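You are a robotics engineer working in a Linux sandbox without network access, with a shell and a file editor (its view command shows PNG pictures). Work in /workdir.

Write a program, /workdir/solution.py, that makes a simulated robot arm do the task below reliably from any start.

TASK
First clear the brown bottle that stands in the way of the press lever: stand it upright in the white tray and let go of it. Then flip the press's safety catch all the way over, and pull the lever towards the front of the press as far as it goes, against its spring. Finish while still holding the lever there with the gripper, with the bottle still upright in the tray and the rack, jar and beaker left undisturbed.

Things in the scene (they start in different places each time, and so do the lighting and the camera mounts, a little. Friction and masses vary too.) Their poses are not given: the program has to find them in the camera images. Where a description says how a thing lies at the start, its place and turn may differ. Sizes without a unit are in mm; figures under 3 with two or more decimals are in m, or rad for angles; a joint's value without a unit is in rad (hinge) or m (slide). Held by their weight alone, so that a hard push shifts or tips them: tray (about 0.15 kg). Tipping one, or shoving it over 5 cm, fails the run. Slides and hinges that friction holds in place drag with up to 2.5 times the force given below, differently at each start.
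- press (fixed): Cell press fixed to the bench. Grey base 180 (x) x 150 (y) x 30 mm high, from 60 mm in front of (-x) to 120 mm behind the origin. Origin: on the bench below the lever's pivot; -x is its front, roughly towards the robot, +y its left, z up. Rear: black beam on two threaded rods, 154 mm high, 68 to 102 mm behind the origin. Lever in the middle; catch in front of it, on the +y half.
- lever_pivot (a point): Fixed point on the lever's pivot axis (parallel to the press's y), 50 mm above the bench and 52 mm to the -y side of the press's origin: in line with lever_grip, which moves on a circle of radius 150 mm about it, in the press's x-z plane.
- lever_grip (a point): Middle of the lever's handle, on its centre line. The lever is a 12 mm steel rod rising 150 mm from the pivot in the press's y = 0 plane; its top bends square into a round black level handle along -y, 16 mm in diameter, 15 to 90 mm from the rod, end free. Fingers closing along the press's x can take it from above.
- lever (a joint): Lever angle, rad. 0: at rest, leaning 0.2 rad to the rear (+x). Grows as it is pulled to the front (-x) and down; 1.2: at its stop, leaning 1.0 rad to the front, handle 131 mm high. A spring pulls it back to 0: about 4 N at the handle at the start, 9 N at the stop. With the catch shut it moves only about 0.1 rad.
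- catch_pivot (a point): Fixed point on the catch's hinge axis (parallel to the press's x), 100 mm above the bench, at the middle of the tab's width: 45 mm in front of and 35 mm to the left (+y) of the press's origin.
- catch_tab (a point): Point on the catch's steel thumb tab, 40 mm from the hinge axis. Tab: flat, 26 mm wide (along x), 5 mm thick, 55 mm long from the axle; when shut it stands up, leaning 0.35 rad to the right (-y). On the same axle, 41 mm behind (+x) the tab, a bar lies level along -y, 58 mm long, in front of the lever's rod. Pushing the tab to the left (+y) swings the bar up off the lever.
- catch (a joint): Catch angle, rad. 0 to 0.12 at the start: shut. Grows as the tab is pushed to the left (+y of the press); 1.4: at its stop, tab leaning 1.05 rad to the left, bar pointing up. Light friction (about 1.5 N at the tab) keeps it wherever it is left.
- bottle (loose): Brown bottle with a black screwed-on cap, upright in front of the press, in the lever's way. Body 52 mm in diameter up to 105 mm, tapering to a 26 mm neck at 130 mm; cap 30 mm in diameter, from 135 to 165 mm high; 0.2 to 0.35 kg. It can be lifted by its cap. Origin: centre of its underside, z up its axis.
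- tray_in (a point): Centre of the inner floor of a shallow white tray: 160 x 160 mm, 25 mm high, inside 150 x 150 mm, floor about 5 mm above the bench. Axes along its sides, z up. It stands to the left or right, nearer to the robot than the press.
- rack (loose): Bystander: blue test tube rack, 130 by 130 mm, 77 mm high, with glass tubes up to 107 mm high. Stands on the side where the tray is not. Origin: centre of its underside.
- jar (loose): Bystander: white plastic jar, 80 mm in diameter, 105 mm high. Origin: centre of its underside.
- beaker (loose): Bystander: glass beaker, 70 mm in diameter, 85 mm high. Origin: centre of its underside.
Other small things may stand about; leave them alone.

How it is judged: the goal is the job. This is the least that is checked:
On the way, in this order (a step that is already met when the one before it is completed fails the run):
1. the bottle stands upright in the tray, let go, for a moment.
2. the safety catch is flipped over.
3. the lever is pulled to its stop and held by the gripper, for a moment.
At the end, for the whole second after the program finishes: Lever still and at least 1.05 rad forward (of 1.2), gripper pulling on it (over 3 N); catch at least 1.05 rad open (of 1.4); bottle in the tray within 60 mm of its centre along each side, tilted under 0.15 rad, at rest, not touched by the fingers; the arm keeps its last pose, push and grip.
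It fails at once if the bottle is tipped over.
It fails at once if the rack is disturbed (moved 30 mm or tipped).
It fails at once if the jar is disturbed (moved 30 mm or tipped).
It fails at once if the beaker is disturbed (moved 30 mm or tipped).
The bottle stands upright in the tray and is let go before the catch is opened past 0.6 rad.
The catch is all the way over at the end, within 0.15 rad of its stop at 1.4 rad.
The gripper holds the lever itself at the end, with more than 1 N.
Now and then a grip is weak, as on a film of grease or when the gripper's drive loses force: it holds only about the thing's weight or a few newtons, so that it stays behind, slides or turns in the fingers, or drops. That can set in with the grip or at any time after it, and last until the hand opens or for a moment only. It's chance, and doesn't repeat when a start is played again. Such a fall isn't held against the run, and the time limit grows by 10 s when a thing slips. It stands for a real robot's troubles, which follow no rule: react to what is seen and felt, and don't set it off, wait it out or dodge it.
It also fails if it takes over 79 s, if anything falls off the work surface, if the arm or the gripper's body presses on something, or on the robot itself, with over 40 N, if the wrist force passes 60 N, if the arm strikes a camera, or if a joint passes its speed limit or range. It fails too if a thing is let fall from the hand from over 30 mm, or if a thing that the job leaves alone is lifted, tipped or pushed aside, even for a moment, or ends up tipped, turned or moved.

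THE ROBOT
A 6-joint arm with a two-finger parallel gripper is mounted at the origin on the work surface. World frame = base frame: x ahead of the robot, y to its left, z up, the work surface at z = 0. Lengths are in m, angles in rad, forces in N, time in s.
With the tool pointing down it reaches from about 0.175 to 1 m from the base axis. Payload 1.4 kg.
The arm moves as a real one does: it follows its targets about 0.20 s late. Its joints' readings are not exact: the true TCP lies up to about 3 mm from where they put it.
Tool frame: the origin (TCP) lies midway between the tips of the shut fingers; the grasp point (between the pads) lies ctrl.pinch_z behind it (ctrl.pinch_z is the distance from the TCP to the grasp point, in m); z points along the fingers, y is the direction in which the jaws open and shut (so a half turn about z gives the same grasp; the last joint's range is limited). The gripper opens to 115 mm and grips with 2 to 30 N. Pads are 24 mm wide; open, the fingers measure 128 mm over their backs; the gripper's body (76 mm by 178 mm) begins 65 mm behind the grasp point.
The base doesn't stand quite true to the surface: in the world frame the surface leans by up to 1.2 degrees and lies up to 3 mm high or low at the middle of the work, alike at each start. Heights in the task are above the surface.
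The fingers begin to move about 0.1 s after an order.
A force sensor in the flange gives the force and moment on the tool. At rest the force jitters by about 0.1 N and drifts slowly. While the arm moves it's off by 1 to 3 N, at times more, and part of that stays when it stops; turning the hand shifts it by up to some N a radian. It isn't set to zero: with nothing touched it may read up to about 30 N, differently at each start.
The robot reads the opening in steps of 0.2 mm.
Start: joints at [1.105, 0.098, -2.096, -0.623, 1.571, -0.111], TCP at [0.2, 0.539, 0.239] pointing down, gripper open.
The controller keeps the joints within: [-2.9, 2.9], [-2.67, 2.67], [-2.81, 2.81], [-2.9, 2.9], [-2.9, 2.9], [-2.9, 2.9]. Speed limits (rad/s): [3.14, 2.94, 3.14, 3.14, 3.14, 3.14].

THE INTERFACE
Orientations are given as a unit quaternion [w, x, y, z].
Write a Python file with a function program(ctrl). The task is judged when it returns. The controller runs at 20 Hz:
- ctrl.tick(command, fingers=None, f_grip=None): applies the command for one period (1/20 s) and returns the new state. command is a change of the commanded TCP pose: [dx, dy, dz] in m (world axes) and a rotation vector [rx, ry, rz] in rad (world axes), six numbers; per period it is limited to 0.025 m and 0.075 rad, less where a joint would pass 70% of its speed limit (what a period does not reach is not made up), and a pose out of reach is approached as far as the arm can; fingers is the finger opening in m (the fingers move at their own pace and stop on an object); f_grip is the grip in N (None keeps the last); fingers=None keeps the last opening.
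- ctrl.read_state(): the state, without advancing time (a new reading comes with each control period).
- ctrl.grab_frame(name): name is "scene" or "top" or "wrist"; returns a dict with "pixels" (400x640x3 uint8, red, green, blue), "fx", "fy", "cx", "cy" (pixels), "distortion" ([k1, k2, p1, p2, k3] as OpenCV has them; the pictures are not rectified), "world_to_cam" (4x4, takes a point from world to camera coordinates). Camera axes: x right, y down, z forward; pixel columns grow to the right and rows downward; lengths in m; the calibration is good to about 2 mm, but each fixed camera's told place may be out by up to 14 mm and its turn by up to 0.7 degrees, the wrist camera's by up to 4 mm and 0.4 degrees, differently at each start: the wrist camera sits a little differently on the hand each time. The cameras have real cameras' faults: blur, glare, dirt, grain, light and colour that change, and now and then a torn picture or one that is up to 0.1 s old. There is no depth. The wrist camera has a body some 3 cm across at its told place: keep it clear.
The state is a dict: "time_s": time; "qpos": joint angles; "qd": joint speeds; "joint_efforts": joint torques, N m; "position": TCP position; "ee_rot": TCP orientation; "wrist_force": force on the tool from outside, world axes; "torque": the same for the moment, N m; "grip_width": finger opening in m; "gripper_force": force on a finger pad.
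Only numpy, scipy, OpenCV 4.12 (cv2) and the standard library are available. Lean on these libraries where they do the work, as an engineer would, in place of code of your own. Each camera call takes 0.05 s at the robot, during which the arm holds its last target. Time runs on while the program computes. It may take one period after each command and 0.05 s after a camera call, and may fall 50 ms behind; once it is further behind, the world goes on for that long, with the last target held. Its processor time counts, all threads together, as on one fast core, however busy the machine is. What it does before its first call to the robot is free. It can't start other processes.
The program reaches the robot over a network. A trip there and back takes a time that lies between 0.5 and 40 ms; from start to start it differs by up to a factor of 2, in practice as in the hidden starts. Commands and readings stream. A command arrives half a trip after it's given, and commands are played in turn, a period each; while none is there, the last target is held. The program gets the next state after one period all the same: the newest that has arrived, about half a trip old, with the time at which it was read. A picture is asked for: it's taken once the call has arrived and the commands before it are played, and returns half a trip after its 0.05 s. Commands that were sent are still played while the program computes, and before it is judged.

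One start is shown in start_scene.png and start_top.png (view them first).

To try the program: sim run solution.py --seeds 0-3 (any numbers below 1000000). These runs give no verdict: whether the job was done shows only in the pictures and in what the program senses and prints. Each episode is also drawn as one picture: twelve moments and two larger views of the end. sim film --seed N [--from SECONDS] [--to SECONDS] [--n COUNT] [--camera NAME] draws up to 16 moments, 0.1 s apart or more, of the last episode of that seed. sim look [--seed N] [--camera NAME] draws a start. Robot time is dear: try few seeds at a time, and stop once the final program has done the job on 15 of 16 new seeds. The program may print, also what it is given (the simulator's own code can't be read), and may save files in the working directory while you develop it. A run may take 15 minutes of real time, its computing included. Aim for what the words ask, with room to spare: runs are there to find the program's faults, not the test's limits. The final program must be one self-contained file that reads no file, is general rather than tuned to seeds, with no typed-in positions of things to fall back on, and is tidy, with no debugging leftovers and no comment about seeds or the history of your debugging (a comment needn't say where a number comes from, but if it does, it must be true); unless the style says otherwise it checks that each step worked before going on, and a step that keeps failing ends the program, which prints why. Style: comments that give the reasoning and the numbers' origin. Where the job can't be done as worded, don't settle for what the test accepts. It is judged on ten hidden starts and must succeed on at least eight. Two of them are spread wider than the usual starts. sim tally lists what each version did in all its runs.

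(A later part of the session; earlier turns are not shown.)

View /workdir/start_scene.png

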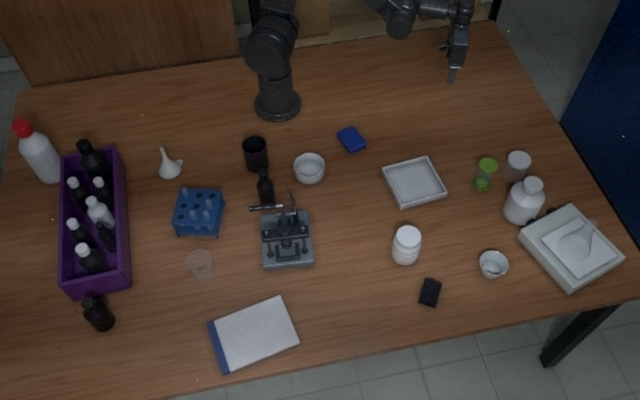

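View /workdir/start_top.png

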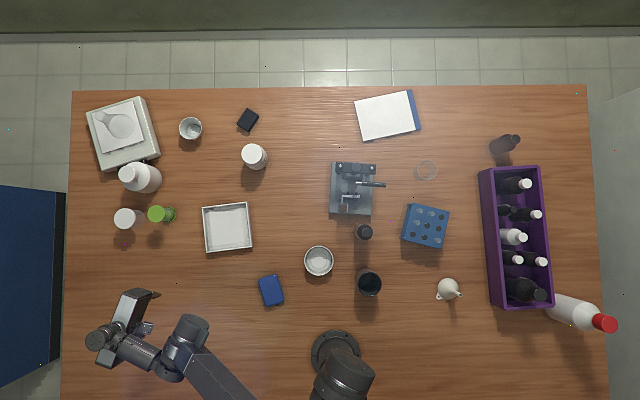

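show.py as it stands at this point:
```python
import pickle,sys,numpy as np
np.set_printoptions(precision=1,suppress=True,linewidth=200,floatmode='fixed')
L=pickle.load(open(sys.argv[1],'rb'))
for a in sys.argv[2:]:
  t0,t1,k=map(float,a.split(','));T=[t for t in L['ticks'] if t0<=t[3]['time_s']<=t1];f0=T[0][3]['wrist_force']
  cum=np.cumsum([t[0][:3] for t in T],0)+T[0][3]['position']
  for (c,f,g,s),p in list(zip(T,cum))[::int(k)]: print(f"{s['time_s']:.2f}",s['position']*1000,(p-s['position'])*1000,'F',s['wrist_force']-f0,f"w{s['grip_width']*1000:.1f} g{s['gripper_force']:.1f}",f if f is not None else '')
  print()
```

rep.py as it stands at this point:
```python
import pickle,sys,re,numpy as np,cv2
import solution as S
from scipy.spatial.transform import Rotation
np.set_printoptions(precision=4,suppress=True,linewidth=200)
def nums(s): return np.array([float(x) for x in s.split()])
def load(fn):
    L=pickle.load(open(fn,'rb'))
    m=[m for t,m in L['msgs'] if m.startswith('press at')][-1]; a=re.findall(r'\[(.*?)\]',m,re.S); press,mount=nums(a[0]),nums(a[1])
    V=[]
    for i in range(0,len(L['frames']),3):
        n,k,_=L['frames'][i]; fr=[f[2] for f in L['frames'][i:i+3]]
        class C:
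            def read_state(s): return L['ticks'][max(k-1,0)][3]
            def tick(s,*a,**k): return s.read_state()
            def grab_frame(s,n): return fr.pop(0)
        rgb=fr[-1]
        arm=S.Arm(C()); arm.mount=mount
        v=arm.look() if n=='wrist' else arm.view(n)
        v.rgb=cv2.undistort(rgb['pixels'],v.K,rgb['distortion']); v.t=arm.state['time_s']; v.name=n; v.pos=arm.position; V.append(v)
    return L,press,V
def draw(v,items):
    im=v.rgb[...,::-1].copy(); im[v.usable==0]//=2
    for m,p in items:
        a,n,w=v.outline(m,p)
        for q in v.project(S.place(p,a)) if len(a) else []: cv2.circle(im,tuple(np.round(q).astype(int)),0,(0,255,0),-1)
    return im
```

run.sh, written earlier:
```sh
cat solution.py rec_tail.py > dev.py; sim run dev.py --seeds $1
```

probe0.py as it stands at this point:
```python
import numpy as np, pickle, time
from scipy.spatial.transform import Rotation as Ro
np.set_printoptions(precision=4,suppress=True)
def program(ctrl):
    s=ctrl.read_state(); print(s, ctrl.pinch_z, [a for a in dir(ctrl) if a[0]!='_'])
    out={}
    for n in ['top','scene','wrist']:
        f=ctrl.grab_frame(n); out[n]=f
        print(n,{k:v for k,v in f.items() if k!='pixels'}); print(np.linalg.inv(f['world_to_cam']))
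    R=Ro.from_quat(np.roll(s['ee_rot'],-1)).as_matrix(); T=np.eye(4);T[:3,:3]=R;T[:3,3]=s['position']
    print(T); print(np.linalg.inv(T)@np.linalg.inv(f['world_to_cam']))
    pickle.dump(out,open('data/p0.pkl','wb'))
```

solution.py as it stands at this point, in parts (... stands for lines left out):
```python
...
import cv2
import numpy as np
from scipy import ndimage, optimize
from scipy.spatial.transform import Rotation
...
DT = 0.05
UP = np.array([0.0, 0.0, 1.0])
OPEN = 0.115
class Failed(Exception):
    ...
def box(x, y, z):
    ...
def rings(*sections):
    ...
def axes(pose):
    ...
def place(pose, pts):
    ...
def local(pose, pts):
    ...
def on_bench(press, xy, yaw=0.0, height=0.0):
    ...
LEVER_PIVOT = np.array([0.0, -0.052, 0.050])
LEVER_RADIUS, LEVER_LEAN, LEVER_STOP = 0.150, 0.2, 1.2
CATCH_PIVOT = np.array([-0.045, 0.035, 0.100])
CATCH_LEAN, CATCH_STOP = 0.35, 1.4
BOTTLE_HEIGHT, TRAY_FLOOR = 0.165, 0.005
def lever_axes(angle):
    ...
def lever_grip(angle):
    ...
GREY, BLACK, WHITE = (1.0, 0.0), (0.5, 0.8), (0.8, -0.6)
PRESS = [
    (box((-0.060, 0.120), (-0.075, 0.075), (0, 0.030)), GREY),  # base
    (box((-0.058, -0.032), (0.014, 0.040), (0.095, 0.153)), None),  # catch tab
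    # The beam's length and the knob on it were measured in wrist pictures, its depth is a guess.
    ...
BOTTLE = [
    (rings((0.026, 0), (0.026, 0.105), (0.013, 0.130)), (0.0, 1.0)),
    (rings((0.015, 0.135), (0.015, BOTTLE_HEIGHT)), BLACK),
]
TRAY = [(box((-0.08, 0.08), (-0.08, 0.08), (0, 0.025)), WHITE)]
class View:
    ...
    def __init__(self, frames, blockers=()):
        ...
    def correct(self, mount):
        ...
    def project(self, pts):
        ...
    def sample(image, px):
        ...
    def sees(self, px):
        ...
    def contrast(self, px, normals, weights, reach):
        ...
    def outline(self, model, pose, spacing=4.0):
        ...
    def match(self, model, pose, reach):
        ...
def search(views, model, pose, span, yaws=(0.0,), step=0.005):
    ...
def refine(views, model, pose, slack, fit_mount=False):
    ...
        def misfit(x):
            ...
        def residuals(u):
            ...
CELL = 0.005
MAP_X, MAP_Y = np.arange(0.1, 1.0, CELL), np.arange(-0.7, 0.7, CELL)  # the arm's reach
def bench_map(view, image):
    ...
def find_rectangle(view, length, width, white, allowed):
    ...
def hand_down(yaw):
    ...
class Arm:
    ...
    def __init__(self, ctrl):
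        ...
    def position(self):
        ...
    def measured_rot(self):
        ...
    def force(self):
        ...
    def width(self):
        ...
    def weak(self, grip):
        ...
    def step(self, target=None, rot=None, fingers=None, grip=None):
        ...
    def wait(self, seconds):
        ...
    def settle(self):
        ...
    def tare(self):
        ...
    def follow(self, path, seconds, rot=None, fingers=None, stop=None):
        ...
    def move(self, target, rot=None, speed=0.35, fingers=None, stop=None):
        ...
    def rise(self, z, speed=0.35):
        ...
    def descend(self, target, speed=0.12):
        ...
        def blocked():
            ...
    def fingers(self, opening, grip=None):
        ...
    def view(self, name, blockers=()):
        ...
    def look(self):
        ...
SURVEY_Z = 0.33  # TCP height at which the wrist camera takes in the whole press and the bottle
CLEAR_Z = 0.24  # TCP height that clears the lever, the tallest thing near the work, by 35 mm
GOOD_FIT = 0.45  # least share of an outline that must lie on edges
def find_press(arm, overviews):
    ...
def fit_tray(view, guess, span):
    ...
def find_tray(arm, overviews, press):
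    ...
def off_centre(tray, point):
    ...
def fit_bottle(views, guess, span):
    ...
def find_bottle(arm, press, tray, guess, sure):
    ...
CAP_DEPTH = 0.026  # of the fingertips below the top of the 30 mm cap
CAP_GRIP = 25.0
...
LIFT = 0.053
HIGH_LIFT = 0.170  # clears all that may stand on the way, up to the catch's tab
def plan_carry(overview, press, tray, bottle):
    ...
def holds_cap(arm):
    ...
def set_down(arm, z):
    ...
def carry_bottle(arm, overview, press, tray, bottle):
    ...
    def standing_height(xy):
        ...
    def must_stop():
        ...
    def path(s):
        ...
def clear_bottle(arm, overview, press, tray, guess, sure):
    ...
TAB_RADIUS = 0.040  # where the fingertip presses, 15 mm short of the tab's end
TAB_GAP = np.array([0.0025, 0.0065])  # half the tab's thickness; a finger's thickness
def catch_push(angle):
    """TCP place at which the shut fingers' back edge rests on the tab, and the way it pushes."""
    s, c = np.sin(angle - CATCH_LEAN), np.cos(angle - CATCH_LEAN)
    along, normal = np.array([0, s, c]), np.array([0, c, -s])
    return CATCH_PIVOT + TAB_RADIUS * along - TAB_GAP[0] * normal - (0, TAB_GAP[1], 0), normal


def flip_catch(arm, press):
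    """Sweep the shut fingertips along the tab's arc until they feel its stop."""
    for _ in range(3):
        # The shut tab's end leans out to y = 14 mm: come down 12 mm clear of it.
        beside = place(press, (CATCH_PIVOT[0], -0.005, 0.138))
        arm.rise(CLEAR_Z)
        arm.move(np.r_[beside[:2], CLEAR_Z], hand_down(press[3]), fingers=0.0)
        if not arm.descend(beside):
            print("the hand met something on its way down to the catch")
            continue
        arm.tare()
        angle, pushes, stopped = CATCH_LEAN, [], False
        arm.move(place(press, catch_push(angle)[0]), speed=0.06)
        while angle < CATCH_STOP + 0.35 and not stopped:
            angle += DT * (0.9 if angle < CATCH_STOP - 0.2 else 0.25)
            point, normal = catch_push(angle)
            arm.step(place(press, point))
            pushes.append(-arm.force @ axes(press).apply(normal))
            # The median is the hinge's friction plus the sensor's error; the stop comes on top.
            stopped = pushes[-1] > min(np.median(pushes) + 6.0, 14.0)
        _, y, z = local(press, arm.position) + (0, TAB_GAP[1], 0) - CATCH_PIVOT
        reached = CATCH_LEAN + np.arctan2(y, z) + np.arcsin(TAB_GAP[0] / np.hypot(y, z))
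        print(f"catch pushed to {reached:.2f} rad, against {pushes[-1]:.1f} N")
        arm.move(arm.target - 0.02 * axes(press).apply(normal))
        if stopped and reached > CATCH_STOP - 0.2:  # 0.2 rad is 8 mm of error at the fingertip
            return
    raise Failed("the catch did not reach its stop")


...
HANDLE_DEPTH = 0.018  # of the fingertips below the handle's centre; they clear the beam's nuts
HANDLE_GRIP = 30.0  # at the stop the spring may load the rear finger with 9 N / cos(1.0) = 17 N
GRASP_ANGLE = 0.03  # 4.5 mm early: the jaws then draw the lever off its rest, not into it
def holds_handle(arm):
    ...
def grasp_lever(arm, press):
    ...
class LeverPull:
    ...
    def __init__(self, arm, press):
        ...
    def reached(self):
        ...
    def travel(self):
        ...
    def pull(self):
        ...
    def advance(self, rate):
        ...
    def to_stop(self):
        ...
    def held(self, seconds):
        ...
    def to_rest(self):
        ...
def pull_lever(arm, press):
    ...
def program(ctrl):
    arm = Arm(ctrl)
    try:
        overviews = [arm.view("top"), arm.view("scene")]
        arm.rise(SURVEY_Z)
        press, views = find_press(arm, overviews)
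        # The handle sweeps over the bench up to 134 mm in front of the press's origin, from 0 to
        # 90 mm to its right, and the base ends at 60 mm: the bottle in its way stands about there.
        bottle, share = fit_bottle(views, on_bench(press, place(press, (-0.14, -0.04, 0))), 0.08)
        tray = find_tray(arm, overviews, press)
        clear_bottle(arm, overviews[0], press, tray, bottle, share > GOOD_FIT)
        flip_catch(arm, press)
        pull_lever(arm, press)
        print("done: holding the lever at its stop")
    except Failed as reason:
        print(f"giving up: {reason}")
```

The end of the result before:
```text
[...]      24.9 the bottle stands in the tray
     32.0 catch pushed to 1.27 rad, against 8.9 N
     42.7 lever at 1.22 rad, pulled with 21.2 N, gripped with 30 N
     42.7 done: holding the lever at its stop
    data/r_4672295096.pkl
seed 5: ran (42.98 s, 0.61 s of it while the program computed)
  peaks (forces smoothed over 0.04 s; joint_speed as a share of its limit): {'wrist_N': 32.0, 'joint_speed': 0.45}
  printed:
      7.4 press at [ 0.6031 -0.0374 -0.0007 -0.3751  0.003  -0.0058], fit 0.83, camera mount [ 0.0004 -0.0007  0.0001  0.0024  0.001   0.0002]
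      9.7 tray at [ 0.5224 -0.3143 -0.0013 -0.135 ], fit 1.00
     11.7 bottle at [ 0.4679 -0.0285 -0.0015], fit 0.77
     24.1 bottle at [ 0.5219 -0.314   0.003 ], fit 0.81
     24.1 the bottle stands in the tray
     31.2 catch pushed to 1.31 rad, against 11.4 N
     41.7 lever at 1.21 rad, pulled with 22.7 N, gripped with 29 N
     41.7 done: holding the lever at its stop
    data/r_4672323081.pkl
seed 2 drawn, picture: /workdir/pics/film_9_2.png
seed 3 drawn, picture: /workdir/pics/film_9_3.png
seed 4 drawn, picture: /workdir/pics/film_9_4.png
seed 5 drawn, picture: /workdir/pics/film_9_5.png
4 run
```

```bash
cd /workdir; python3 show.py data/r_4671736320.pkl 30.4,32,1 35.6,37,2 40,42,2; python3 show.py data/r_4672323081.pkl 22,23.3,1 30.8,31.8,1 35.6,41.7,3;  sim film --seed 2 --from 29 --to 36 --n 12 --camera wrist
```

View /workdir/pics/film_9_2.png

```text
30.42 [626.8  58.2 136.4] [-0.2  1.6 -0.8] F [0.0 0.0 0.0] w0.4 g1.7 
30.47 [626.5  59.9 135.8] [-0.2  1.4 -1.0] F [-0.7 -0.7  0.1] w0.4 g1.7 
30.52 [626.3  61.6 135.1] [-0.2  1.3 -1.2] F [-0.6 -0.1  0.4] w0.4 g1.7 
30.57 [626.0  63.2 134.2] [-0.1  1.1 -1.4] F [-0.8 -0.6  0.0] w0.4 g1.7 
30.62 [625.8  64.9 133.3] [-0.1  0.9 -1.6] F [-2.0 -0.4  0.9] w0.4 g1.7 
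30.67 [625.6  66.5 132.4] [-0.1  0.7 -1.8] F [-1.6 -0.3  1.4] w0.4 g1.7 
30.72 [625.4  68.1 131.5] [-0.1  0.5 -2.0] F [-2.1 -0.6  1.5] w0.4 g1.6 
30.77 [625.2  69.6 130.5] [-0.1  0.2 -2.3] F [-1.5 -0.3  1.9] w0.4 g1.6 
30.82 [625.1  71.1 129.5] [ 0.0 -0.9 -1.7] F [-1.7 -0.5  2.2] w0.4 g1.6 
30.87 [624.9  72.5 128.4] [ 0.1 -2.0 -1.0] F [-2.1 -0.2  2.4] w0.4 g1.6 
30.92 [624.8  73.7 127.4] [ 0.2 -2.9 -0.3] F [-1.6 -0.5  2.4] w0.4 g1.5 
30.97 [624.7  74.7 126.5] [ 0.3 -3.6  0.2] F [-2.0 -0.3  2.9] w0.4 g1.5 
31.02 [624.6  75.4 125.9] [ 0.3 -4.0  0.5] F [-1.5 -0.1  2.7] w0.4 g1.5 
31.07 [624.6  76.0 125.4] [ 0.3 -4.2  0.6] F [-1.5  0.7  2.5] w0.4 g1.5 
31.12 [624.5  76.4 125.0] [ 0.3 -4.3  0.6] F [-1.5  0.3  2.9] w0.4 g1.4 
31.17 [624.5  76.7 124.7] [ 0.3 -4.3  0.5] F [-2.1 -1.1  3.9] w0.4 g2.4 
31.22 [624.6  76.8 124.5] [ 0.1 -4.1  0.3] F [-5.2 -1.9  7.1] w0.4 g3.9 
31.27 [624.7  76.9 124.4] [ 0.0 -3.8  0.0] F [-6.7 -2.7  9.8] w0.4 g5.2 
31.32 [624.7  77.0 124.3] [ 0.1 -4.6  1.2] F [-8.8 -3.8 12.2] w0.4 g6.3 
31.37 [624.7  77.0 124.2] [ 0.3 -6.7  4.4] F [-10.5  -4.0  14.4] w0.4 g7.4 
31.42 [624.8  77.0 124.2] [ 0.7 -9.5  8.5] F [-11.0  -4.1  14.8] w0.4 g7.6 
31.47 [624.7  77.0 124.3] [  1.1 -12.2  12.6] F [-8.8 -3.5 12.7] w0.4 g6.7 
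31.52 [624.4  76.7 124.7] [  1.7 -14.0  15.2] F [ 0.3 -0.2  2.5] w0.4 g2.0 
31.57 [623.6  76.6 125.6] [  2.5 -14.6  15.4] F [-2.4  4.9  0.9] w0.4 g0.0 
31.62 [623.1  75.2 127.6] [  3.1 -13.2  14.9] F [-2.1  4.9  1.1] w0.4 g0.0 
31.67 [623.6  73.4 130.8] [  2.6 -11.4  16.1] F [-1.8  4.3  1.6] w0.4 g0.0 
31.72 [624.4  71.7 134.3] [ 1.8 -9.7 19.6] F [-1.7  5.1  1.4] w0.4 g0.0 
31.77 [624.9  70.5 137.5] [ 1.3 -8.5 25.7] F [-1.8  4.4  0.5] w0.4 g0.0 
31.82 [624.9  69.6 140.8] [ 1.3 -7.6 33.3] F [-1.2  4.4  0.9] w0.4 g0.0 
31.87 [624.6  69.0 145.3] [ 1.6 -7.0 40.9] F [-1.8  4.8  0.3] w0.4 g0.0 
31.92 [624.4  68.6 151.5] [ 1.8 -6.6 47.0] F [-1.9  4.5  0.6] w0.4 g0.0 
31.97 [624.4  68.5 159.9] [ 1.8 -6.5 50.7] F [-2.7  5.0 -0.2] w0.4 g0.0 

35.62 [709.0 -22.5 191.1] [ 0.0  0.0 -1.6] F [0.0 0.0 0.0] w47.9 g0.0 
35.72 [708.9 -22.4 183.5] [ 0.1 -0.0  5.4] F [-0.4 -0.8 -0.2] w47.9 g0.0 
35.82 [709.0 -22.4 179.5] [ 0.0 -0.0  9.4] F [-0.2 -0.5  0.9] w47.9 g0.0 
35.92 [709.3 -22.5 178.7] [-0.3  0.0 10.2] F [-0.3 -0.5  0.2] w47.9 g0.0 
36.02 [709.6 -22.5 178.9] [-0.6  0.1 10.0] F [-0.3 -0.3  0.4] w47.9 g0.0 
36.12 [709.6 -22.5 178.9] [-0.6  0.1 10.0] F [-0.5 -0.2  0.6] w47.9 g0.0 
36.22 [709.5 -22.5 178.6] [-0.5  0.1 10.3] F [-0.4 -0.5  0.1] w47.9 g0.0 
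36.32 [709.4 -22.5 178.2] [-0.4  0.0 10.7] F [-0.5 -0.2  0.5] w47.9 g0.0 
36.42 [709.3 -22.5 178.0] [-0.4  0.0 10.9] F [-1.0 -0.7  0.7] w40.4 g0.0 
36.52 [709.3 -22.5 177.9] [-0.3  0.0 11.0] F [-1.1 -0.6  0.4] w25.6 g0.0 
36.62 [710.3 -22.4 178.7] [-1.3 -0.1 10.2] F [3.5 0.4 0.3] w14.9 g29.8 
36.72 [710.2 -22.4 178.7] [-1.3 -0.1 10.2] F [3.6 0.1 0.7] w14.9 g29.8 
36.82 [710.2 -22.4 178.7] [-1.7 -0.1 10.3] F [3.6 0.3 0.7] w14.9 g29.8 
36.92 [710.2 -22.4 178.7] [-3.9 -0.4 10.6] F [4.0 0.7 0.9] w14.9 g29.8 

40.02 [563.4 -44.7 113.3] [-0.3 -0.0 -0.5] F [0.0 0.0 0.0] w14.9 g30.0 
40.12 [562.8 -44.8 112.4] [-0.2 -0.0 -0.4] F [ 0.1 -0.2 -0.2] w14.9 g30.0 
40.22 [562.3 -44.9 111.5] [-0.2 -0.0 -0.4] F [ 0.2 -0.7  0.0] w14.9 g30.0 
40.32 [561.7 -45.0 110.5] [-0.1 -0.0 -0.4] F [ 0.3 -0.3 -0.2] w14.9 g30.0 
40.42 [561.1 -45.1 109.6] [-0.1  0.0 -0.4] F [0.1 0.1 0.1] w14.9 g30.0 
40.52 [560.6 -45.2 108.7] [-0.1  0.0 -0.4] F [-0.4 -0.2 -0.0] w14.9 g30.0 
40.62 [560.5 -45.3 108.2] [-0.5  0.0 -0.8] F [-5.3  1.6  8.0] w14.9 g30.0 
40.72 [560.5 -45.3 108.1] [-1.2  0.1 -1.5] F [-6.8  2.2 11.6] w14.9 g30.0 
40.82 [560.5 -45.3 107.9] [-1.2  0.1 -1.3] F [-8.0  3.1 14.7] w14.9 g30.0 
40.92 [560.5 -45.3 107.9] [-1.3  0.1 -1.3] F [-7.0  3.7 15.3] w14.9 g30.0 
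41.02 [560.5 -45.3 107.9] [-1.3  0.1 -1.3] F [-6.7  3.5 15.9] w14.9 g30.0 
41.12 [560.5 -45.3 107.9] [-1.3  0.1 -1.3] F [-6.9  3.4 15.5] w14.9 g30.0 
41.22 [560.5 -45.3 107.9] [-1.3  0.1 -1.3] F [-6.9  3.4 15.6] w14.9 g30.0 
41.32 [560.5 -45.3 107.9] [-1.3  0.1 -1.3] F [-7.1  3.4 15.7] w14.9 g30.0 
41.42 [560.5 -45.3 107.9] [-1.3  0.1 -1.3] F [-6.9  3.3 15.7] w14.9 g30.0 
41.52 [560.5 -45.3 107.9] [-1.3  0.1 -1.3] F [-6.8  3.0 15.7] w14.9 g30.0 
41.62 [560.5 -45.3 107.9] [-1.3  0.1 -1.3] F [-6.8  3.4 15.6] w14.9 g30.0 
41.72 [560.5 -45.3 107.9] [-1.3  0.1 -1.3] F [-7.1  3.4 15.6] w14.9 g30.0 

22.02 [ 521.8 -313.9  144.1] [0.0 0.0 0.0] F [0.0 0.0 0.0] w29.5 g25.0 
22.07 [ 521.8 -313.9  144.3] [-0.1  0.0 -0.2] F [0.1 0.1 2.1] w30.6 g0.0 
22.12 [ 521.8 -314.0  144.6] [-0.1  0.1 -0.5] F [-0.4  0.1  1.8] w35.9 g0.0 
22.18 [ 521.9 -314.0  144.8] [-0.1  0.1 -0.7] F [-0.1  0.3  2.1] w42.9 g0.0 
22.23 [ 521.9 -314.0  144.9] [-0.2  0.2 -0.8] F [0.0 0.2 2.1] w50.6 g0.0 
22.27 [ 521.9 -314.0  145.0] [-0.2  0.2 -0.9] F [-0.1  0.4  2.2] w58.5 g0.0 
22.32 [ 521.9 -314.0  145.0] [-0.2  0.2 -0.9] F [0.1 0.3 2.0] w66.4 g0.0 
22.38 [ 521.9 -314.0  145.0] [-0.2  0.2 -0.9] F [-0.1  0.6  2.3] w74.1 g0.0 
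22.43 [ 521.9 -314.0  145.0] [-0.2  0.2 -0.9] F [-0.0  0.6  2.2] w78.0 g0.0 
22.48 [ 521.9 -314.0  145.0] [-0.2  0.2 -0.9] F [0.0 0.2 2.1] w79.3 g0.0 
22.52 [ 521.9 -314.0  145.0] [-0.2  0.2 -0.9] F [-0.1  0.3  2.1] w79.7 g0.0 
22.57 [ 521.9 -314.0  145.0] [-0.2  0.2 -0.9] F [0.1 0.3 2.1] w79.9 g0.0 
22.62 [ 521.9 -314.0  145.0] [-0.2  0.2 -0.9] F [0.1 0.2 2.0] w79.9 g0.0 
22.68 [ 521.9 -314.0  145.0] [-0.2  0.2 -0.9] F [0.1 0.5 2.3] w79.9 g0.0 
22.73 [ 521.9 -314.0  145.0] [-0.2  0.1  0.5] F [-0.0  0.3  2.3] w80.1 g0.0 
22.77 [ 521.9 -314.0  145.0] [-0.2  0.2  4.4] F [-0.0  0.3  2.0] w80.1 g0.0 
22.82 [ 521.9 -314.0  145.1] [-0.1  0.1 10.5] F [0.1 0.3 1.9] w80.1 g0.0 
22.88 [ 521.7 -313.9  145.5] [ 0.1 -0.0 18.0] F [-0.3  0.1  1.5] w80.1 g0.0 
22.93 [ 521.4 -313.6  147.0] [ 0.4 -0.2 25.6] F [-0.4 -0.6  1.5] w80.1 g0.0 
22.98 [ 521.2 -313.4  150.1] [ 0.6 -0.4 31.9] F [-0.2  0.2  0.6] w80.1 g0.0 
23.02 [ 521.1 -313.4  155.4] [ 0.6 -0.4 35.7] F [-0.2 -0.2  2.0] w80.1 g0.0 
23.07 [ 521.4 -313.6  162.6] [ 0.4 -0.3 36.4] F [-0.4 -0.1  0.8] w80.1 g0.0 
23.12 [ 521.7 -313.9  171.1] [ 0.0  0.0 34.0] F [-0.6 -0.3  1.5] w80.1 g0.0 
23.18 [ 522.1 -314.2  180.2] [-0.4  0.3 28.8] F [-0.9  0.3  2.2] w80.1 g0.0 
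23.23 [ 522.5 -314.4  189.2] [-0.7  0.6 21.2] F [-0.7 -0.0  2.9] w80.1 g0.0 
23.27 [ 522.8 -314.7  197.3] [-1.1  1.0 13.1] F [-1.5  0.3  1.7] w80.1 g0.0 0.115

30.81 [582.1  33.7 127.4] [ 0.1  0.3 -0.4] F [0.0 0.0 0.0] w0.4 g0.7 
30.86 [582.3  34.0 127.2] [ 0.0  0.3 -0.5] F [-0.2 -0.2 -0.1] w0.4 g0.7 
30.91 [582.5  34.3 126.9] [-0.0  0.2 -0.6] F [ 0.2 -0.4 -0.3] w0.4 g0.7 
30.96 [582.6  34.6 126.5] [-0.0  0.2 -0.6] F [ 0.1  0.1 -0.7] w0.4 g0.7 
31.01 [582.7  34.9 126.1] [-0.1  0.2 -0.6] F [ 0.2 -0.4 -0.1] w0.4 g0.7 
31.06 [582.9  35.2 125.7] [-0.1  0.2 -0.6] F [ 0.1  0.3 -0.3] w0.4 g0.7 
31.11 [583.0  35.4 125.4] [-0.2  0.3 -0.7] F [-3.6 -1.3  4.6] w0.4 g3.3 
31.16 [583.2  35.5 125.1] [-0.2  0.5 -0.9] F [-7.5 -1.6  9.0] w0.4 g5.7 
31.21 [583.3  35.6 125.0] [-0.6 -0.3  0.4] F [-10.6  -2.3  12.3] w0.4 g7.6 
31.26 [583.4  35.7 124.8] [-1.4 -2.1  3.7] F [-13.2  -3.2  15.6] w0.4 g9.3 
31.31 [583.5  35.7 124.8] [-2.3 -4.5  8.1] F [-13.9  -3.2  16.7] w0.4 g9.9 
31.36 [583.4  35.7 124.9] [-3.3 -6.8 12.3] F [-12.1  -3.3  13.3] w0.4 g8.6 
31.41 [583.0  35.4 125.4] [-3.6 -8.2 14.9] F [-2.6 -1.3  1.8] w0.4 g2.6 
31.46 [582.6  35.1 127.1] [-3.4 -8.6 14.4] F [ 1.5  1.4 -1.5] w0.4 g0.0 
31.51 [582.2  33.8 129.9] [-3.0 -7.3 13.1] F [ 1.1  1.6 -1.6] w0.4 g0.0 
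31.56 [581.7  32.2 133.4] [-2.5 -5.7 13.9] F [ 0.3  1.2 -1.1] w0.4 g0.0 
31.61 [581.4  30.7 136.8] [-2.2 -4.2 17.4] F [ 1.5  1.9 -1.3] w0.4 g0.0 
31.66 [580.9  29.6 139.7] [-1.7 -3.1 23.6] F [ 1.2  1.7 -2.2] w0.4 g0.0 
31.71 [580.0  29.0 142.4] [-0.8 -2.4 31.7] F [ 1.5  1.5 -2.1] w0.4 g0.0 
31.76 [578.9  28.5 145.9] [ 0.3 -2.0 40.0] F [ 1.3  1.2 -1.7] w0.4 g0.0 

35.61 [606.4 -94.8 183.9] [0.0 0.0 0.0] F [0.0 0.0 0.0] w47.9 g0.0 
35.76 [606.8 -94.9 181.0] [-0.4  0.2  2.9] F [-0.4  0.2 -0.0] w47.9 g0.0 
35.91 [607.2 -95.0 181.3] [-0.8  0.3  2.6] F [-0.5  0.2 -0.1] w47.9 g0.0 
36.06 [607.1 -95.0 181.0] [-0.7  0.2  2.9] F [-0.2  0.4 -0.1] w47.9 g0.0 
36.21 [607.0 -95.0 180.5] [-0.5  0.2  3.4] F [-0.1  0.6  0.0] w47.9 g0.0 
36.36 [606.9 -95.0 180.3] [-0.5  0.2  3.6] F [0.0 0.9 0.2] w34.6 g0.0 
36.51 [607.6 -95.2 180.9] [-1.2  0.5  3.0] F [ 4.1 -1.8 -0.1] w15.6 g30.0 
36.66 [607.6 -95.2 180.9] [-1.2  0.5  3.0] F [ 4.1 -1.8 -0.5] w15.6 g30.0 
36.81 [607.6 -95.2 180.9] [-3.7  1.4  3.5] F [ 4.2 -2.0 -0.6] w15.6 g30.0 
36.96 [606.9 -95.0 181.0] [-9.1  3.6  4.2] F [ 5.9 -1.4  1.4] w15.6 g30.0 
37.11 [602.7 -93.4 181.8] [-14.7   5.9   4.1] F [ 8.2 -0.2 -0.6] w15.6 g30.0 
37.26 [595.1 -90.5 183.1] [-17.6   7.1   2.7] F [ 7.3 -1.7  2.4] w15.6 g30.0 
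37.41 [585.5 -86.8 184.1] [-18.5   7.6   0.8] F [ 8.0 -2.5  3.0] w15.6 g30.0 
37.56 [575.7 -83.1 184.4] [-19.0   7.9  -1.2] F [ 8.2 -3.4  5.0] w15.6 g30.0 
37.71 [566.0 -79.4 184.0] [-19.5   8.2  -3.2] F [ 7.6 -2.6  8.0] w15.6 g30.0 
37.86 [556.5 -75.7 182.8] [-20.0   8.5  -5.2] F [ 6.6 -3.4 11.3] w15.6 g30.0 
38.01 [546.3 -71.8 180.0] [-19.6   8.4  -6.1] F [ 5.3 -3.1 11.1] w15.6 g30.0 
38.16 [535.9 -67.7 175.9] [-18.6   8.0  -6.7] F [ 5.8 -3.2  7.6] w15.6 g30.0 
38.31 [526.0 -63.9 171.2] [-17.8   7.8  -7.6] F [ 5.0 -3.8  9.6] w15.6 g30.0 
38.46 [516.8 -60.3 166.0] [-17.3   7.6  -8.8] F [ 7.2 -5.0  5.8] w15.6 g30.0 
38.61 [507.9 -56.9 159.8] [-16.4   7.4  -9.6] F [ 6.9 -5.7  5.7] w15.6 g30.0 
38.76 [499.6 -53.6 153.0] [-15.8   7.2 -10.6] F [ 6.9 -5.6  5.7] w15.6 g30.0 
38.91 [492.2 -50.7 146.8] [-15.3   7.1 -12.5] F [ 5.9 -5.7  7.3] w15.6 g30.0 
39.06 [484.9 -47.8 138.8] [-12.8   6.1 -11.0] F [ 3.8 -5.1  9.2] w15.4 g30.0 
39.21 [478.6 -45.4 131.1] [-9.7  4.9 -7.8] F [ 2.7 -5.2  9.6] w15.4 g30.2 
39.36 [474.5 -43.8 125.5] [-7.5  4.0 -5.2] F [ 2.1 -4.2  9.7] w15.2 g30.0 
39.51 [471.9 -42.8 121.6] [-6.2  3.5 -3.5] F [ 2.8 -4.7  9.0] w15.2 g29.9 
39.66 [470.2 -42.1 119.0] [-5.4  3.2 -2.3] F [ 2.6 -4.7  8.5] w15.0 g29.8 
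39.81 [469.1 -41.7 117.2] [-5.1  3.0 -1.8] F [ 2.1 -4.1  9.5] w15.0 g29.7 
39.96 [468.3 -41.3 115.8] [-5.0  3.0 -1.8] F [ 1.9 -4.3 10.1] w15.0 g29.7 
40.11 [467.5 -41.0 114.4] [-5.0  2.9 -1.7] F [ 1.7 -4.6 10.2] w15.0 g29.6 
40.26 [466.7 -40.7 113.1] [-5.0  2.9 -1.7] F [ 1.9 -4.2 10.1] w15.0 g29.6 
40.41 [465.9 -40.4 111.7] [-5.0  2.9 -1.7] F [ 1.3 -4.3 10.5] w15.0 g29.6 
40.56 [465.3 -40.1 110.5] [-5.0  2.9 -1.8] F [-0.2 -3.7 14.4] w15.0 g29.5 
40.71 [465.3 -40.1 110.1] [-5.8  3.0 -2.2] F [-7.2 -3.2 26.0] w15.0 g29.1 
40.86 [465.3 -40.1 109.9] [-5.8  3.0 -2.1] F [-9.1 -3.3 30.8] w15.0 g28.9 
41.01 [465.3 -40.1 109.9] [-5.8  3.0 -2.1] F [-9.1 -3.5 31.4] w15.0 g28.9 
41.16 [465.3 -40.1 109.9] [-5.8  3.0 -2.1] F [-9.1 -3.2 31.6] w15.0 g28.9 
41.31 [465.3 -40.1 109.9] [-5.8  3.0 -2.1] F [-9.2 -3.2 31.4] w15.0 g28.9 
41.46 [465.3 -40.1 109.9] [-5.8  3.0 -2.1] F [-8.9 -3.3 31.4] w15.0 g28.9 
41.61 [465.3 -40.1 109.9] [-5.8  3.0 -2.1] F [-9.1 -3.1 31.2] w15.0 g28.9 

picture: /workdir/pics/part_0_2.png
```

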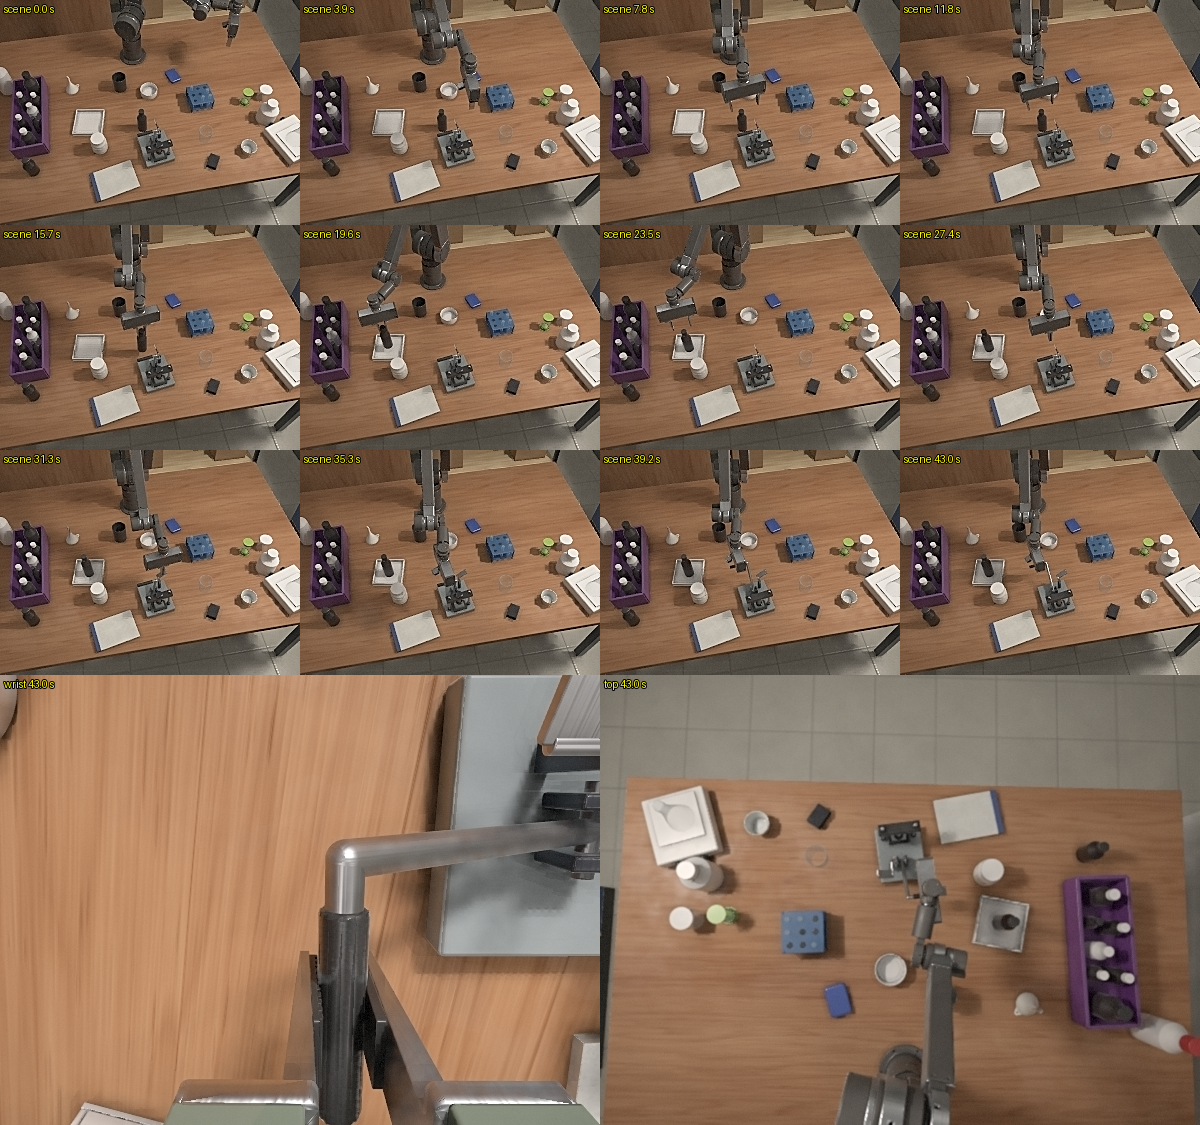

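```bash
cd /workdir; cat > ed2.py <<'E'
exec(open('ed.py').read().split("rep('''")[0])
rep('''def flip_catch(arm, press):
    """Sweep the shut fingertips along the tab's arc until they feel its stop."""
''','''def seen_catch_angle(view, press):
    """The angle at which the outlines of the catch's tab and bar best match a view from above.

    Bare steel may show brighter or darker than what is behind it, so any step counts."""
    tab = Rotation.from_euler("x", CATCH_LEAN).apply(box((-0.013, 0.013), (-0.0025, 0.0025), (0, 0.055)))
    bar = box((0.037, 0.045), (-0.058, 0), (-0.004, 0.004))  # 8 mm thick, by the wrist pictures
    shifts = box((-1.5, 0, 1.5), (-1.5, 0, 1.5), (0,))[:, None, :2]  # pixels of error in the pose
    angles, scores = np.arange(0, CATCH_STOP + 0.21, 0.03), []
    for angle in angles:
        score = 0
        for part in (tab, bar):
            model = [(Rotation.from_euler("x", -angle).apply(part) + CATCH_PIVOT, (0.7, 1.0))]
            pts, normals, weights = view.outline(model, press, spacing=2.0)
            px = view.project(place(press, pts)) + shifts
            steps = sum(np.abs(view.contrast(px, normals, weights * only, 1.5)) for only in np.eye(2))
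            score += np.minimum(steps, 0.3).sum(1) / max(len(pts), 10)
        scores.append(score.max())
    return angles[np.argmax(scores)]


def flip_catch(arm, press):
    """Sweep the shut fingertips along the tab's arc until they feel its stop, then look."""
''')
rep('''        print(f"catch pushed to {reached:.2f} rad, against {pushes[-1]:.1f} N")
        arm.move(arm.target - 0.02 * axes(press).apply(normal))
''','''        arm.move(arm.target - 0.02 * axes(press).apply(normal))
        arm.rise(CLEAR_Z)
        seen = seen_catch_angle(arm.look(), press)
        print(f"catch felt at {reached:.2f} rad against {pushes[-1]:.1f} N, seen at {seen:.2f} rad")
''')
open('solution.py','w').write(s)
E
python3 ed2.py; cat > t6.py <<'E'
from rep import *
import glob
for fn in sorted(glob.glob('data/r_*')):
    L,press,V=load(fn); print(fn,[S.seen_catch_angle(v,press).round(2) for v in V[2:4]])
E
python3 t6.py;  sh run.sh 6-9
```

```text
data/r_4481634494.pkl [np.float64(0.18), np.float64(0.06)]
data/r_4671334866.pkl [np.float64(0.09), np.float64(0.03)]
data/r_4671736320.pkl [np.float64(0.12), np.float64(0.15)]
data/r_4672295096.pkl [np.float64(0.12), np.float64(0.06)]
data/r_4672323081.pkl [np.float64(0.18), np.float64(0.09)]
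seed 6: ran (41.88 s, 0.59 s of it while the program computed)
  peaks (forces smoothed over 0.04 s; joint_speed as a share of its limit): {'wrist_N': 33.51, 'joint_speed': 0.44}
  printed:
      7.2 press at [ 0.558  -0.033   0.0012  0.2065  0.0034 -0.0053], fit 0.77, camera mount [ 0.0003  0.0016 -0.0001 -0.001  -0.0001 -0.0002]
      9.4 tray at [ 4.119e-01 -2.612e-01  3.000e-04  1.779e-01], fit 1.00
     11.1 bottle at [ 4.511e-01 -8.640e-02  4.000e-04], fit 0.72
     22.2 bottle at [ 0.4108 -0.2605  0.0046], fit 0.78
     22.2 the bottle stands in the tray
     30.8 catch felt at 1.38 rad against 12.0 N, seen at 1.38 rad
     40.6 lever at 1.21 rad, pulled with 24.2 N, gripped with 30 N
     40.6 done: holding the lever at its stop
    data/r_4742231918.pkl
seed 7: ran (45.05 s, 0.57 s of it while the program computed)
  peaks (forces smoothed over 0.04 s; joint_speed as a share of its limit): {'wrist_N': 34.3, 'joint_speed': 0.46}
  printed:
      7.5 press at [ 0.6081 -0.0178  0.0016 -0.6271  0.0037 -0.0042], fit 0.83, camera mount [-0.0005  0.0015 -0.0003 -0.0022 -0.0011 -0.0003]
     10.3 tray at [ 0.3943  0.3375  0.0022 -0.1073], fit 1.00
     12.6 bottle at [0.4952 0.039  0.0013], fit 0.72
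     25.1 bottle at [0.3939 0.3373 0.0069], fit 0.96
     25.1 the bottle stands in the tray
     34.0 catch felt at 1.36 rad against 11.3 N, seen at 1.41 rad
     43.7 lever at 1.21 rad, pulled with 23.9 N, gripped with 30 N
     43.7 done: holding the lever at its stop
    data/r_4744542834.pkl
seed 8: ran (41.68 s, 0.6 s of it while the program computed)
  peaks (forces smoothed over 0.04 s; joint_speed as a share of its limit): {'wrist_N': 32.99, 'joint_speed': 0.44}
  printed:
      7.1 press at [ 5.605e-01  5.240e-02  3.000e-04  3.003e-01  2.600e-03 -8.100e-03], fit 0.80, camera mount [-0.0007  0.0019  0.0004 -0.0005 -0.0001  0.    ]
      9.2 tray at [ 4.862e-01 -1.928e-01 -3.000e-04 -1.241e-01], fit 1.00
     10.9 bottle at [ 0.4604 -0.0202 -0.0008], fit 0.75
     22.2 bottle at [ 0.4854 -0.1928  0.004 ], fit 0.70
     22.2 the bottle stands in the tray
     30.6 catch felt at 1.34 rad against 10.0 N, seen at 1.38 rad
     40.4 lever at 1.21 rad, pulled with 23.6 N, gripped with 29 N
     40.4 done: holding the lever at its stop
    data/r_4743674704.pkl
seed 9: ran (44.48 s, 0.6 s of it while the program computed)
  peaks (forces smoothed over 0.04 s; joint_speed as a share of its limit): {'wrist_N': 29.99, 'joint_speed': 0.44}
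  printed:
      7.4 press at [ 5.892e-01  2.800e-03  3.000e-04  1.581e-01  5.300e-03 -7.400e-03], fit 0.77, camera mount [0.0013 0.0007 0.     0.0015 0.0017 0.0001]
      9.9 tray at [ 0.4933 -0.3503 -0.0017 -0.2175], fit 1.00
     12.2 bottle at [ 0.4734 -0.0352 -0.0008], fit 0.71
     24.6 bottle at [ 0.4924 -0.35    0.0027], fit 0.80
     24.6 the bottle stands in the tray
     33.4 catch felt at 1.34 rad against 12.2 N, seen at 1.41 rad
     43.2 lever at 1.21 rad, pulled with 22.2 N, gripped with 29 N
     43.2 done: holding the lever at its stop
    data/r_4744610509.pkl
seed 6 drawn, picture: /workdir/pics/film_13_6.png
seed 7 drawn, picture: /workdir/pics/film_13_7.png
seed 8 drawn, picture: /workdir/pics/film_13_8.png
seed 9 drawn, picture: /workdir/pics/film_13_9.png
4 run
```

```bash
cd /workdir; cat > ed3.py <<'E'
exec(open('ed.py').read().split("rep('''")[0])
rep('''    for _ in range(3):
        # The shut''','''    for attempt in range(3):
        # The shut''')
rep('''        if stopped and reached > CATCH_STOP - 0.2:  # 0.2 rad is 8 mm of error at the fingertip
            return
''','''        # The camera is the better gauge (0.2 rad is only 8 mm at the fingertip), but glare can
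        # fool it: after a second push, a hard stop felt at about the right place also counts.
        if stopped and (seen > CATCH_STOP - 0.1 or (attempt > 0 and reached > CATCH_STOP - 0.2)):
            return
''')
rep('''    arm = Arm(ctrl)
''','''    np.set_printoptions(suppress=True)
    arm = Arm(ctrl)
''')
open('solution.py','w').write(s)
E
python3 ed3.py
cat > inj.py <<'E'

_p2=program
def program(ctrl):
    S=dict(n=0,on=False,done=set(),grip=None)
    class C:
        pinch_z=ctrl.pinch_z
        def read_state(s): return ctrl.read_state()
        def grab_frame(s,n): return ctrl.grab_frame(n)
        def tick(s,c,fingers=None,f_grip=None):
            if f_grip is not None: S['grip']=f_grip; S['n']=0
            S['n']+=1
            if fingers: S['on']=False
            for g,n,w in PLAN:
                if S['grip']==g and S['n']==n and g not in S['done']:
                    S['done'].add(g); f_grip=w; print('INJECT %s'%w)
            return ctrl.tick(c,fingers=fingers,f_grip=f_grip)
    _p2(C())
E
(cat solution.py rec_tail.py inj.py; echo 'PLAN=[(25.0,45,2.0),(30.0,58,2.0)]') > dev_inj.py; sim run dev_inj.py --seeds 10
(cat solution.py rec_tail.py inj.py; echo 'PLAN=[(25.0,55,2.0),(30.0,102,4.0)]') > dev_inj.py; sim run dev_inj.py --seeds 11
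```

```bash
cd /workdir; for s in $(seq 100 123); do sim look --seed $s --camera top | cut -d' ' -f2; done > looks.txt; cat > t7.py <<'E'
from rep import *
f=pickle.load(open('data/p0.pkl','rb'))['top']; ims=[]
x,y=np.meshgrid(S.MAP_X,S.MAP_Y,indexing='ij')
for fn in open('looks.txt').read().split():
    f['pixels']=cv2.imread(fn)[...,::-1].copy(); v=S.View([f]*3); v.rgb=cv2.undistort(f['pixels'],v.K,f['distortion'])
    p=S.find_rectangle(v,.18,.15,False,(np.hypot(x, y) > 0.35) & (np.hypot(x, y) < 0.95) & (np.abs(y) < x)); p[:3]=S.place(p,(-.03,0,0))
    t=S.find_rectangle(v,.16,.16,True,(x < p[0] + 0.03) & (np.hypot(x, y) > 0.2) & (np.hypot(x, y) < 0.85))
    print(p[[0,1,3]],t[[0,1,3]])
    im=draw(v,[(S.PRESS,p),(S.TRAY,t)])
    b=S.fit_bottle([v],S.on_bench(p,S.place(p,(-.125,-.04,0))),.02)[0]
    c,l=S.plan_carry(v,p,t,b)
    cv2.polylines(im,[v.project(np.c_[c,np.full(len(c),.025)]).astype(np.int32)],False,(0,255,255) if l==S.LIFT else (0,0,255))
    ims.append(im[90:320,170:500])
cv2.imwrite('m.png',np.vstack([np.hstack(ims[i:i+4]) for i in range(0,24,4)]))
E
python3 t7.py
```

View /workdir/m.png

```text
seed 10: ran (60.66 s, 0.62 s of it while the program computed)
  peaks (forces smoothed over 0.04 s; joint_speed as a share of its limit): {'wrist_N': 34.7, 'joint_speed': 0.45}
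  printed:
      7.0 press at [ 0.5626  0.0598 -0.0013  0.0568  0.0025 -0.0077], fit 0.84, camera mount [-0.0019  0.0025  0.0012 -0.0017 -0.0033 -0.0006]
      9.3 tray at [ 0.3891  0.2367 -0.0016 -0.0779], fit 1.00
     11.2 bottle at [ 0.4432  0.0023 -0.0024], fit 0.77
     15.8 INJECT 2.0
     15.8 the grip on the bottle has gone weak
     21.9 bottle at [ 0.4185  0.1029 -0.0024], fit 0.75
     32.8 bottle at [0.3884 0.2366 0.0027], fit 0.72
     32.8 the bottle stands in the tray
     41.1 catch felt at 1.31 rad against 11.9 N, seen at 1.38 rad
     48.3 INJECT 2.0
     48.3 lever at 0.95 rad, pulled with 6.3 N, gripped with 1 N
     59.3 lever at 1.21 rad, pulled with 23.7 N, gripped with 30 N
     59.3 done: holding the lever at its stop
    data/r_4813634367.pkl
seed 10 drawn, picture: /workdir/pics/film_14_10.png
1 run
seed 11: ran (65.97 s, 0.92 s of it while the program computed)
  peaks (forces smoothed over 0.04 s; joint_speed as a share of its limit): {'wrist_N': 35.85, 'joint_speed': 0.51}
  printed:
      6.3 press at [ 0.557   0.2834 -0.0025  0.0094  0.0001 -0.0035], fit 0.35, camera mount [-0.002  -0.001   0.0009  0.001  -0.0025 -0.    ]
     11.5 press at [ 0.5768 -0.0585 -0.0013 -0.6645 -0.0048 -0.0052], fit 0.72, camera mount [ 0.0015  0.0026  0.0013 -0.0034  0.002   0.0001]
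     14.2 tray at [ 0.5727  0.2832 -0.0024  0.0045], fit 0.99
     16.3 bottle at [ 0.4637  0.0059 -0.0022], fit 0.77
     19.3 the grip on the bottle has gone weak
     21.3 INJECT 2.0
     23.2 bottle at [ 0.4637  0.0062 -0.0022], fit 0.78
     35.7 bottle at [0.5712 0.2834 0.0021], fit 0.81
     35.7 the bottle stands in the tray
     44.2 catch felt at 1.28 rad against 9.2 N, seen at 1.38 rad
     53.5 INJECT 4.0
     53.5 lever at 1.21 rad, pulled with 9.0 N, gripped with 4 N
     64.6 lever at 1.20 rad, pulled with 25.2 N, gripped with 28 N
     64.6 done: holding the lever at its stop
    data/r_4871689664.pkl
seed 11 drawn, picture: /workdir/pics/film_15_11.png
1 run
```

```text
[ 0.5501  0.153  -0.1   ] [ 0.46 -0.17 -0.1 ]
[0.5724 0.0033 0.4   ] [ 0.52 -0.36 -0.  ]
[0.5837 0.1606 0.5   ] [ 0.37  0.22 -0.  ]
[ 0.605  0.02  -0.   ] [0.395 0.355 0.1  ]
[ 0.5756  0.096  -0.2   ] [ 0.47  -0.165 -0.   ]
[ 0.66   0.085 -0.   ] [0.5   0.315 0.1  ]
[ 0.625 -0.045 -0.   ] [ 0.57 -0.36 -0.2 ]
[ 0.57  0.02 -0.  ] [ 0.395 -0.335 -0.2  ]
[ 0.44   0.325 -0.   ] [ 0.465  0.325 -0.   ]
[ 0.7024  0.1217 -0.4   ] [ 0.5   -0.205 -0.   ]
[ 0.54  -0.105 -0.   ] [ 0.365 -0.31  -0.1  ]
[ 0.5451  0.063  -0.1   ] [ 0.43 -0.26  0.1 ]
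[ 0.6374  0.0667 -0.4   ] [0.345 0.38  0.1  ]
[0.6452 0.0781 0.6   ] [ 0.38  0.21 -0.  ]
[ 0.6201 -0.158   0.1   ] [ 0.61  0.16 -0.3 ]
[ 0.575 -0.01  -0.   ] [ 0.51 -0.38 -0.2 ]
[0.6513 0.1361 0.3   ] [ 0.55  0.37 -0.1 ]
[0.5224 0.0883 0.4   ] [ 0.505 -0.32  -0.1  ]
[0.6951 0.032  0.1   ] [0.545 0.3   0.2  ]
[ 0.56   0.055 -0.   ] [ 0.44  -0.265  0.2  ]
[0.5224 0.0733 0.4   ] [ 0.41 -0.34 -0.  ]
[ 0.5463 -0.0111 -0.3   ] [ 0.525 -0.345  0.1  ]
[ 0.6063 -0.0761 -0.3   ] [0.515 0.29  0.1  ]
[ 0.45  0.23 -0.  ] [ 0.475  0.23  -0.1  ]
```

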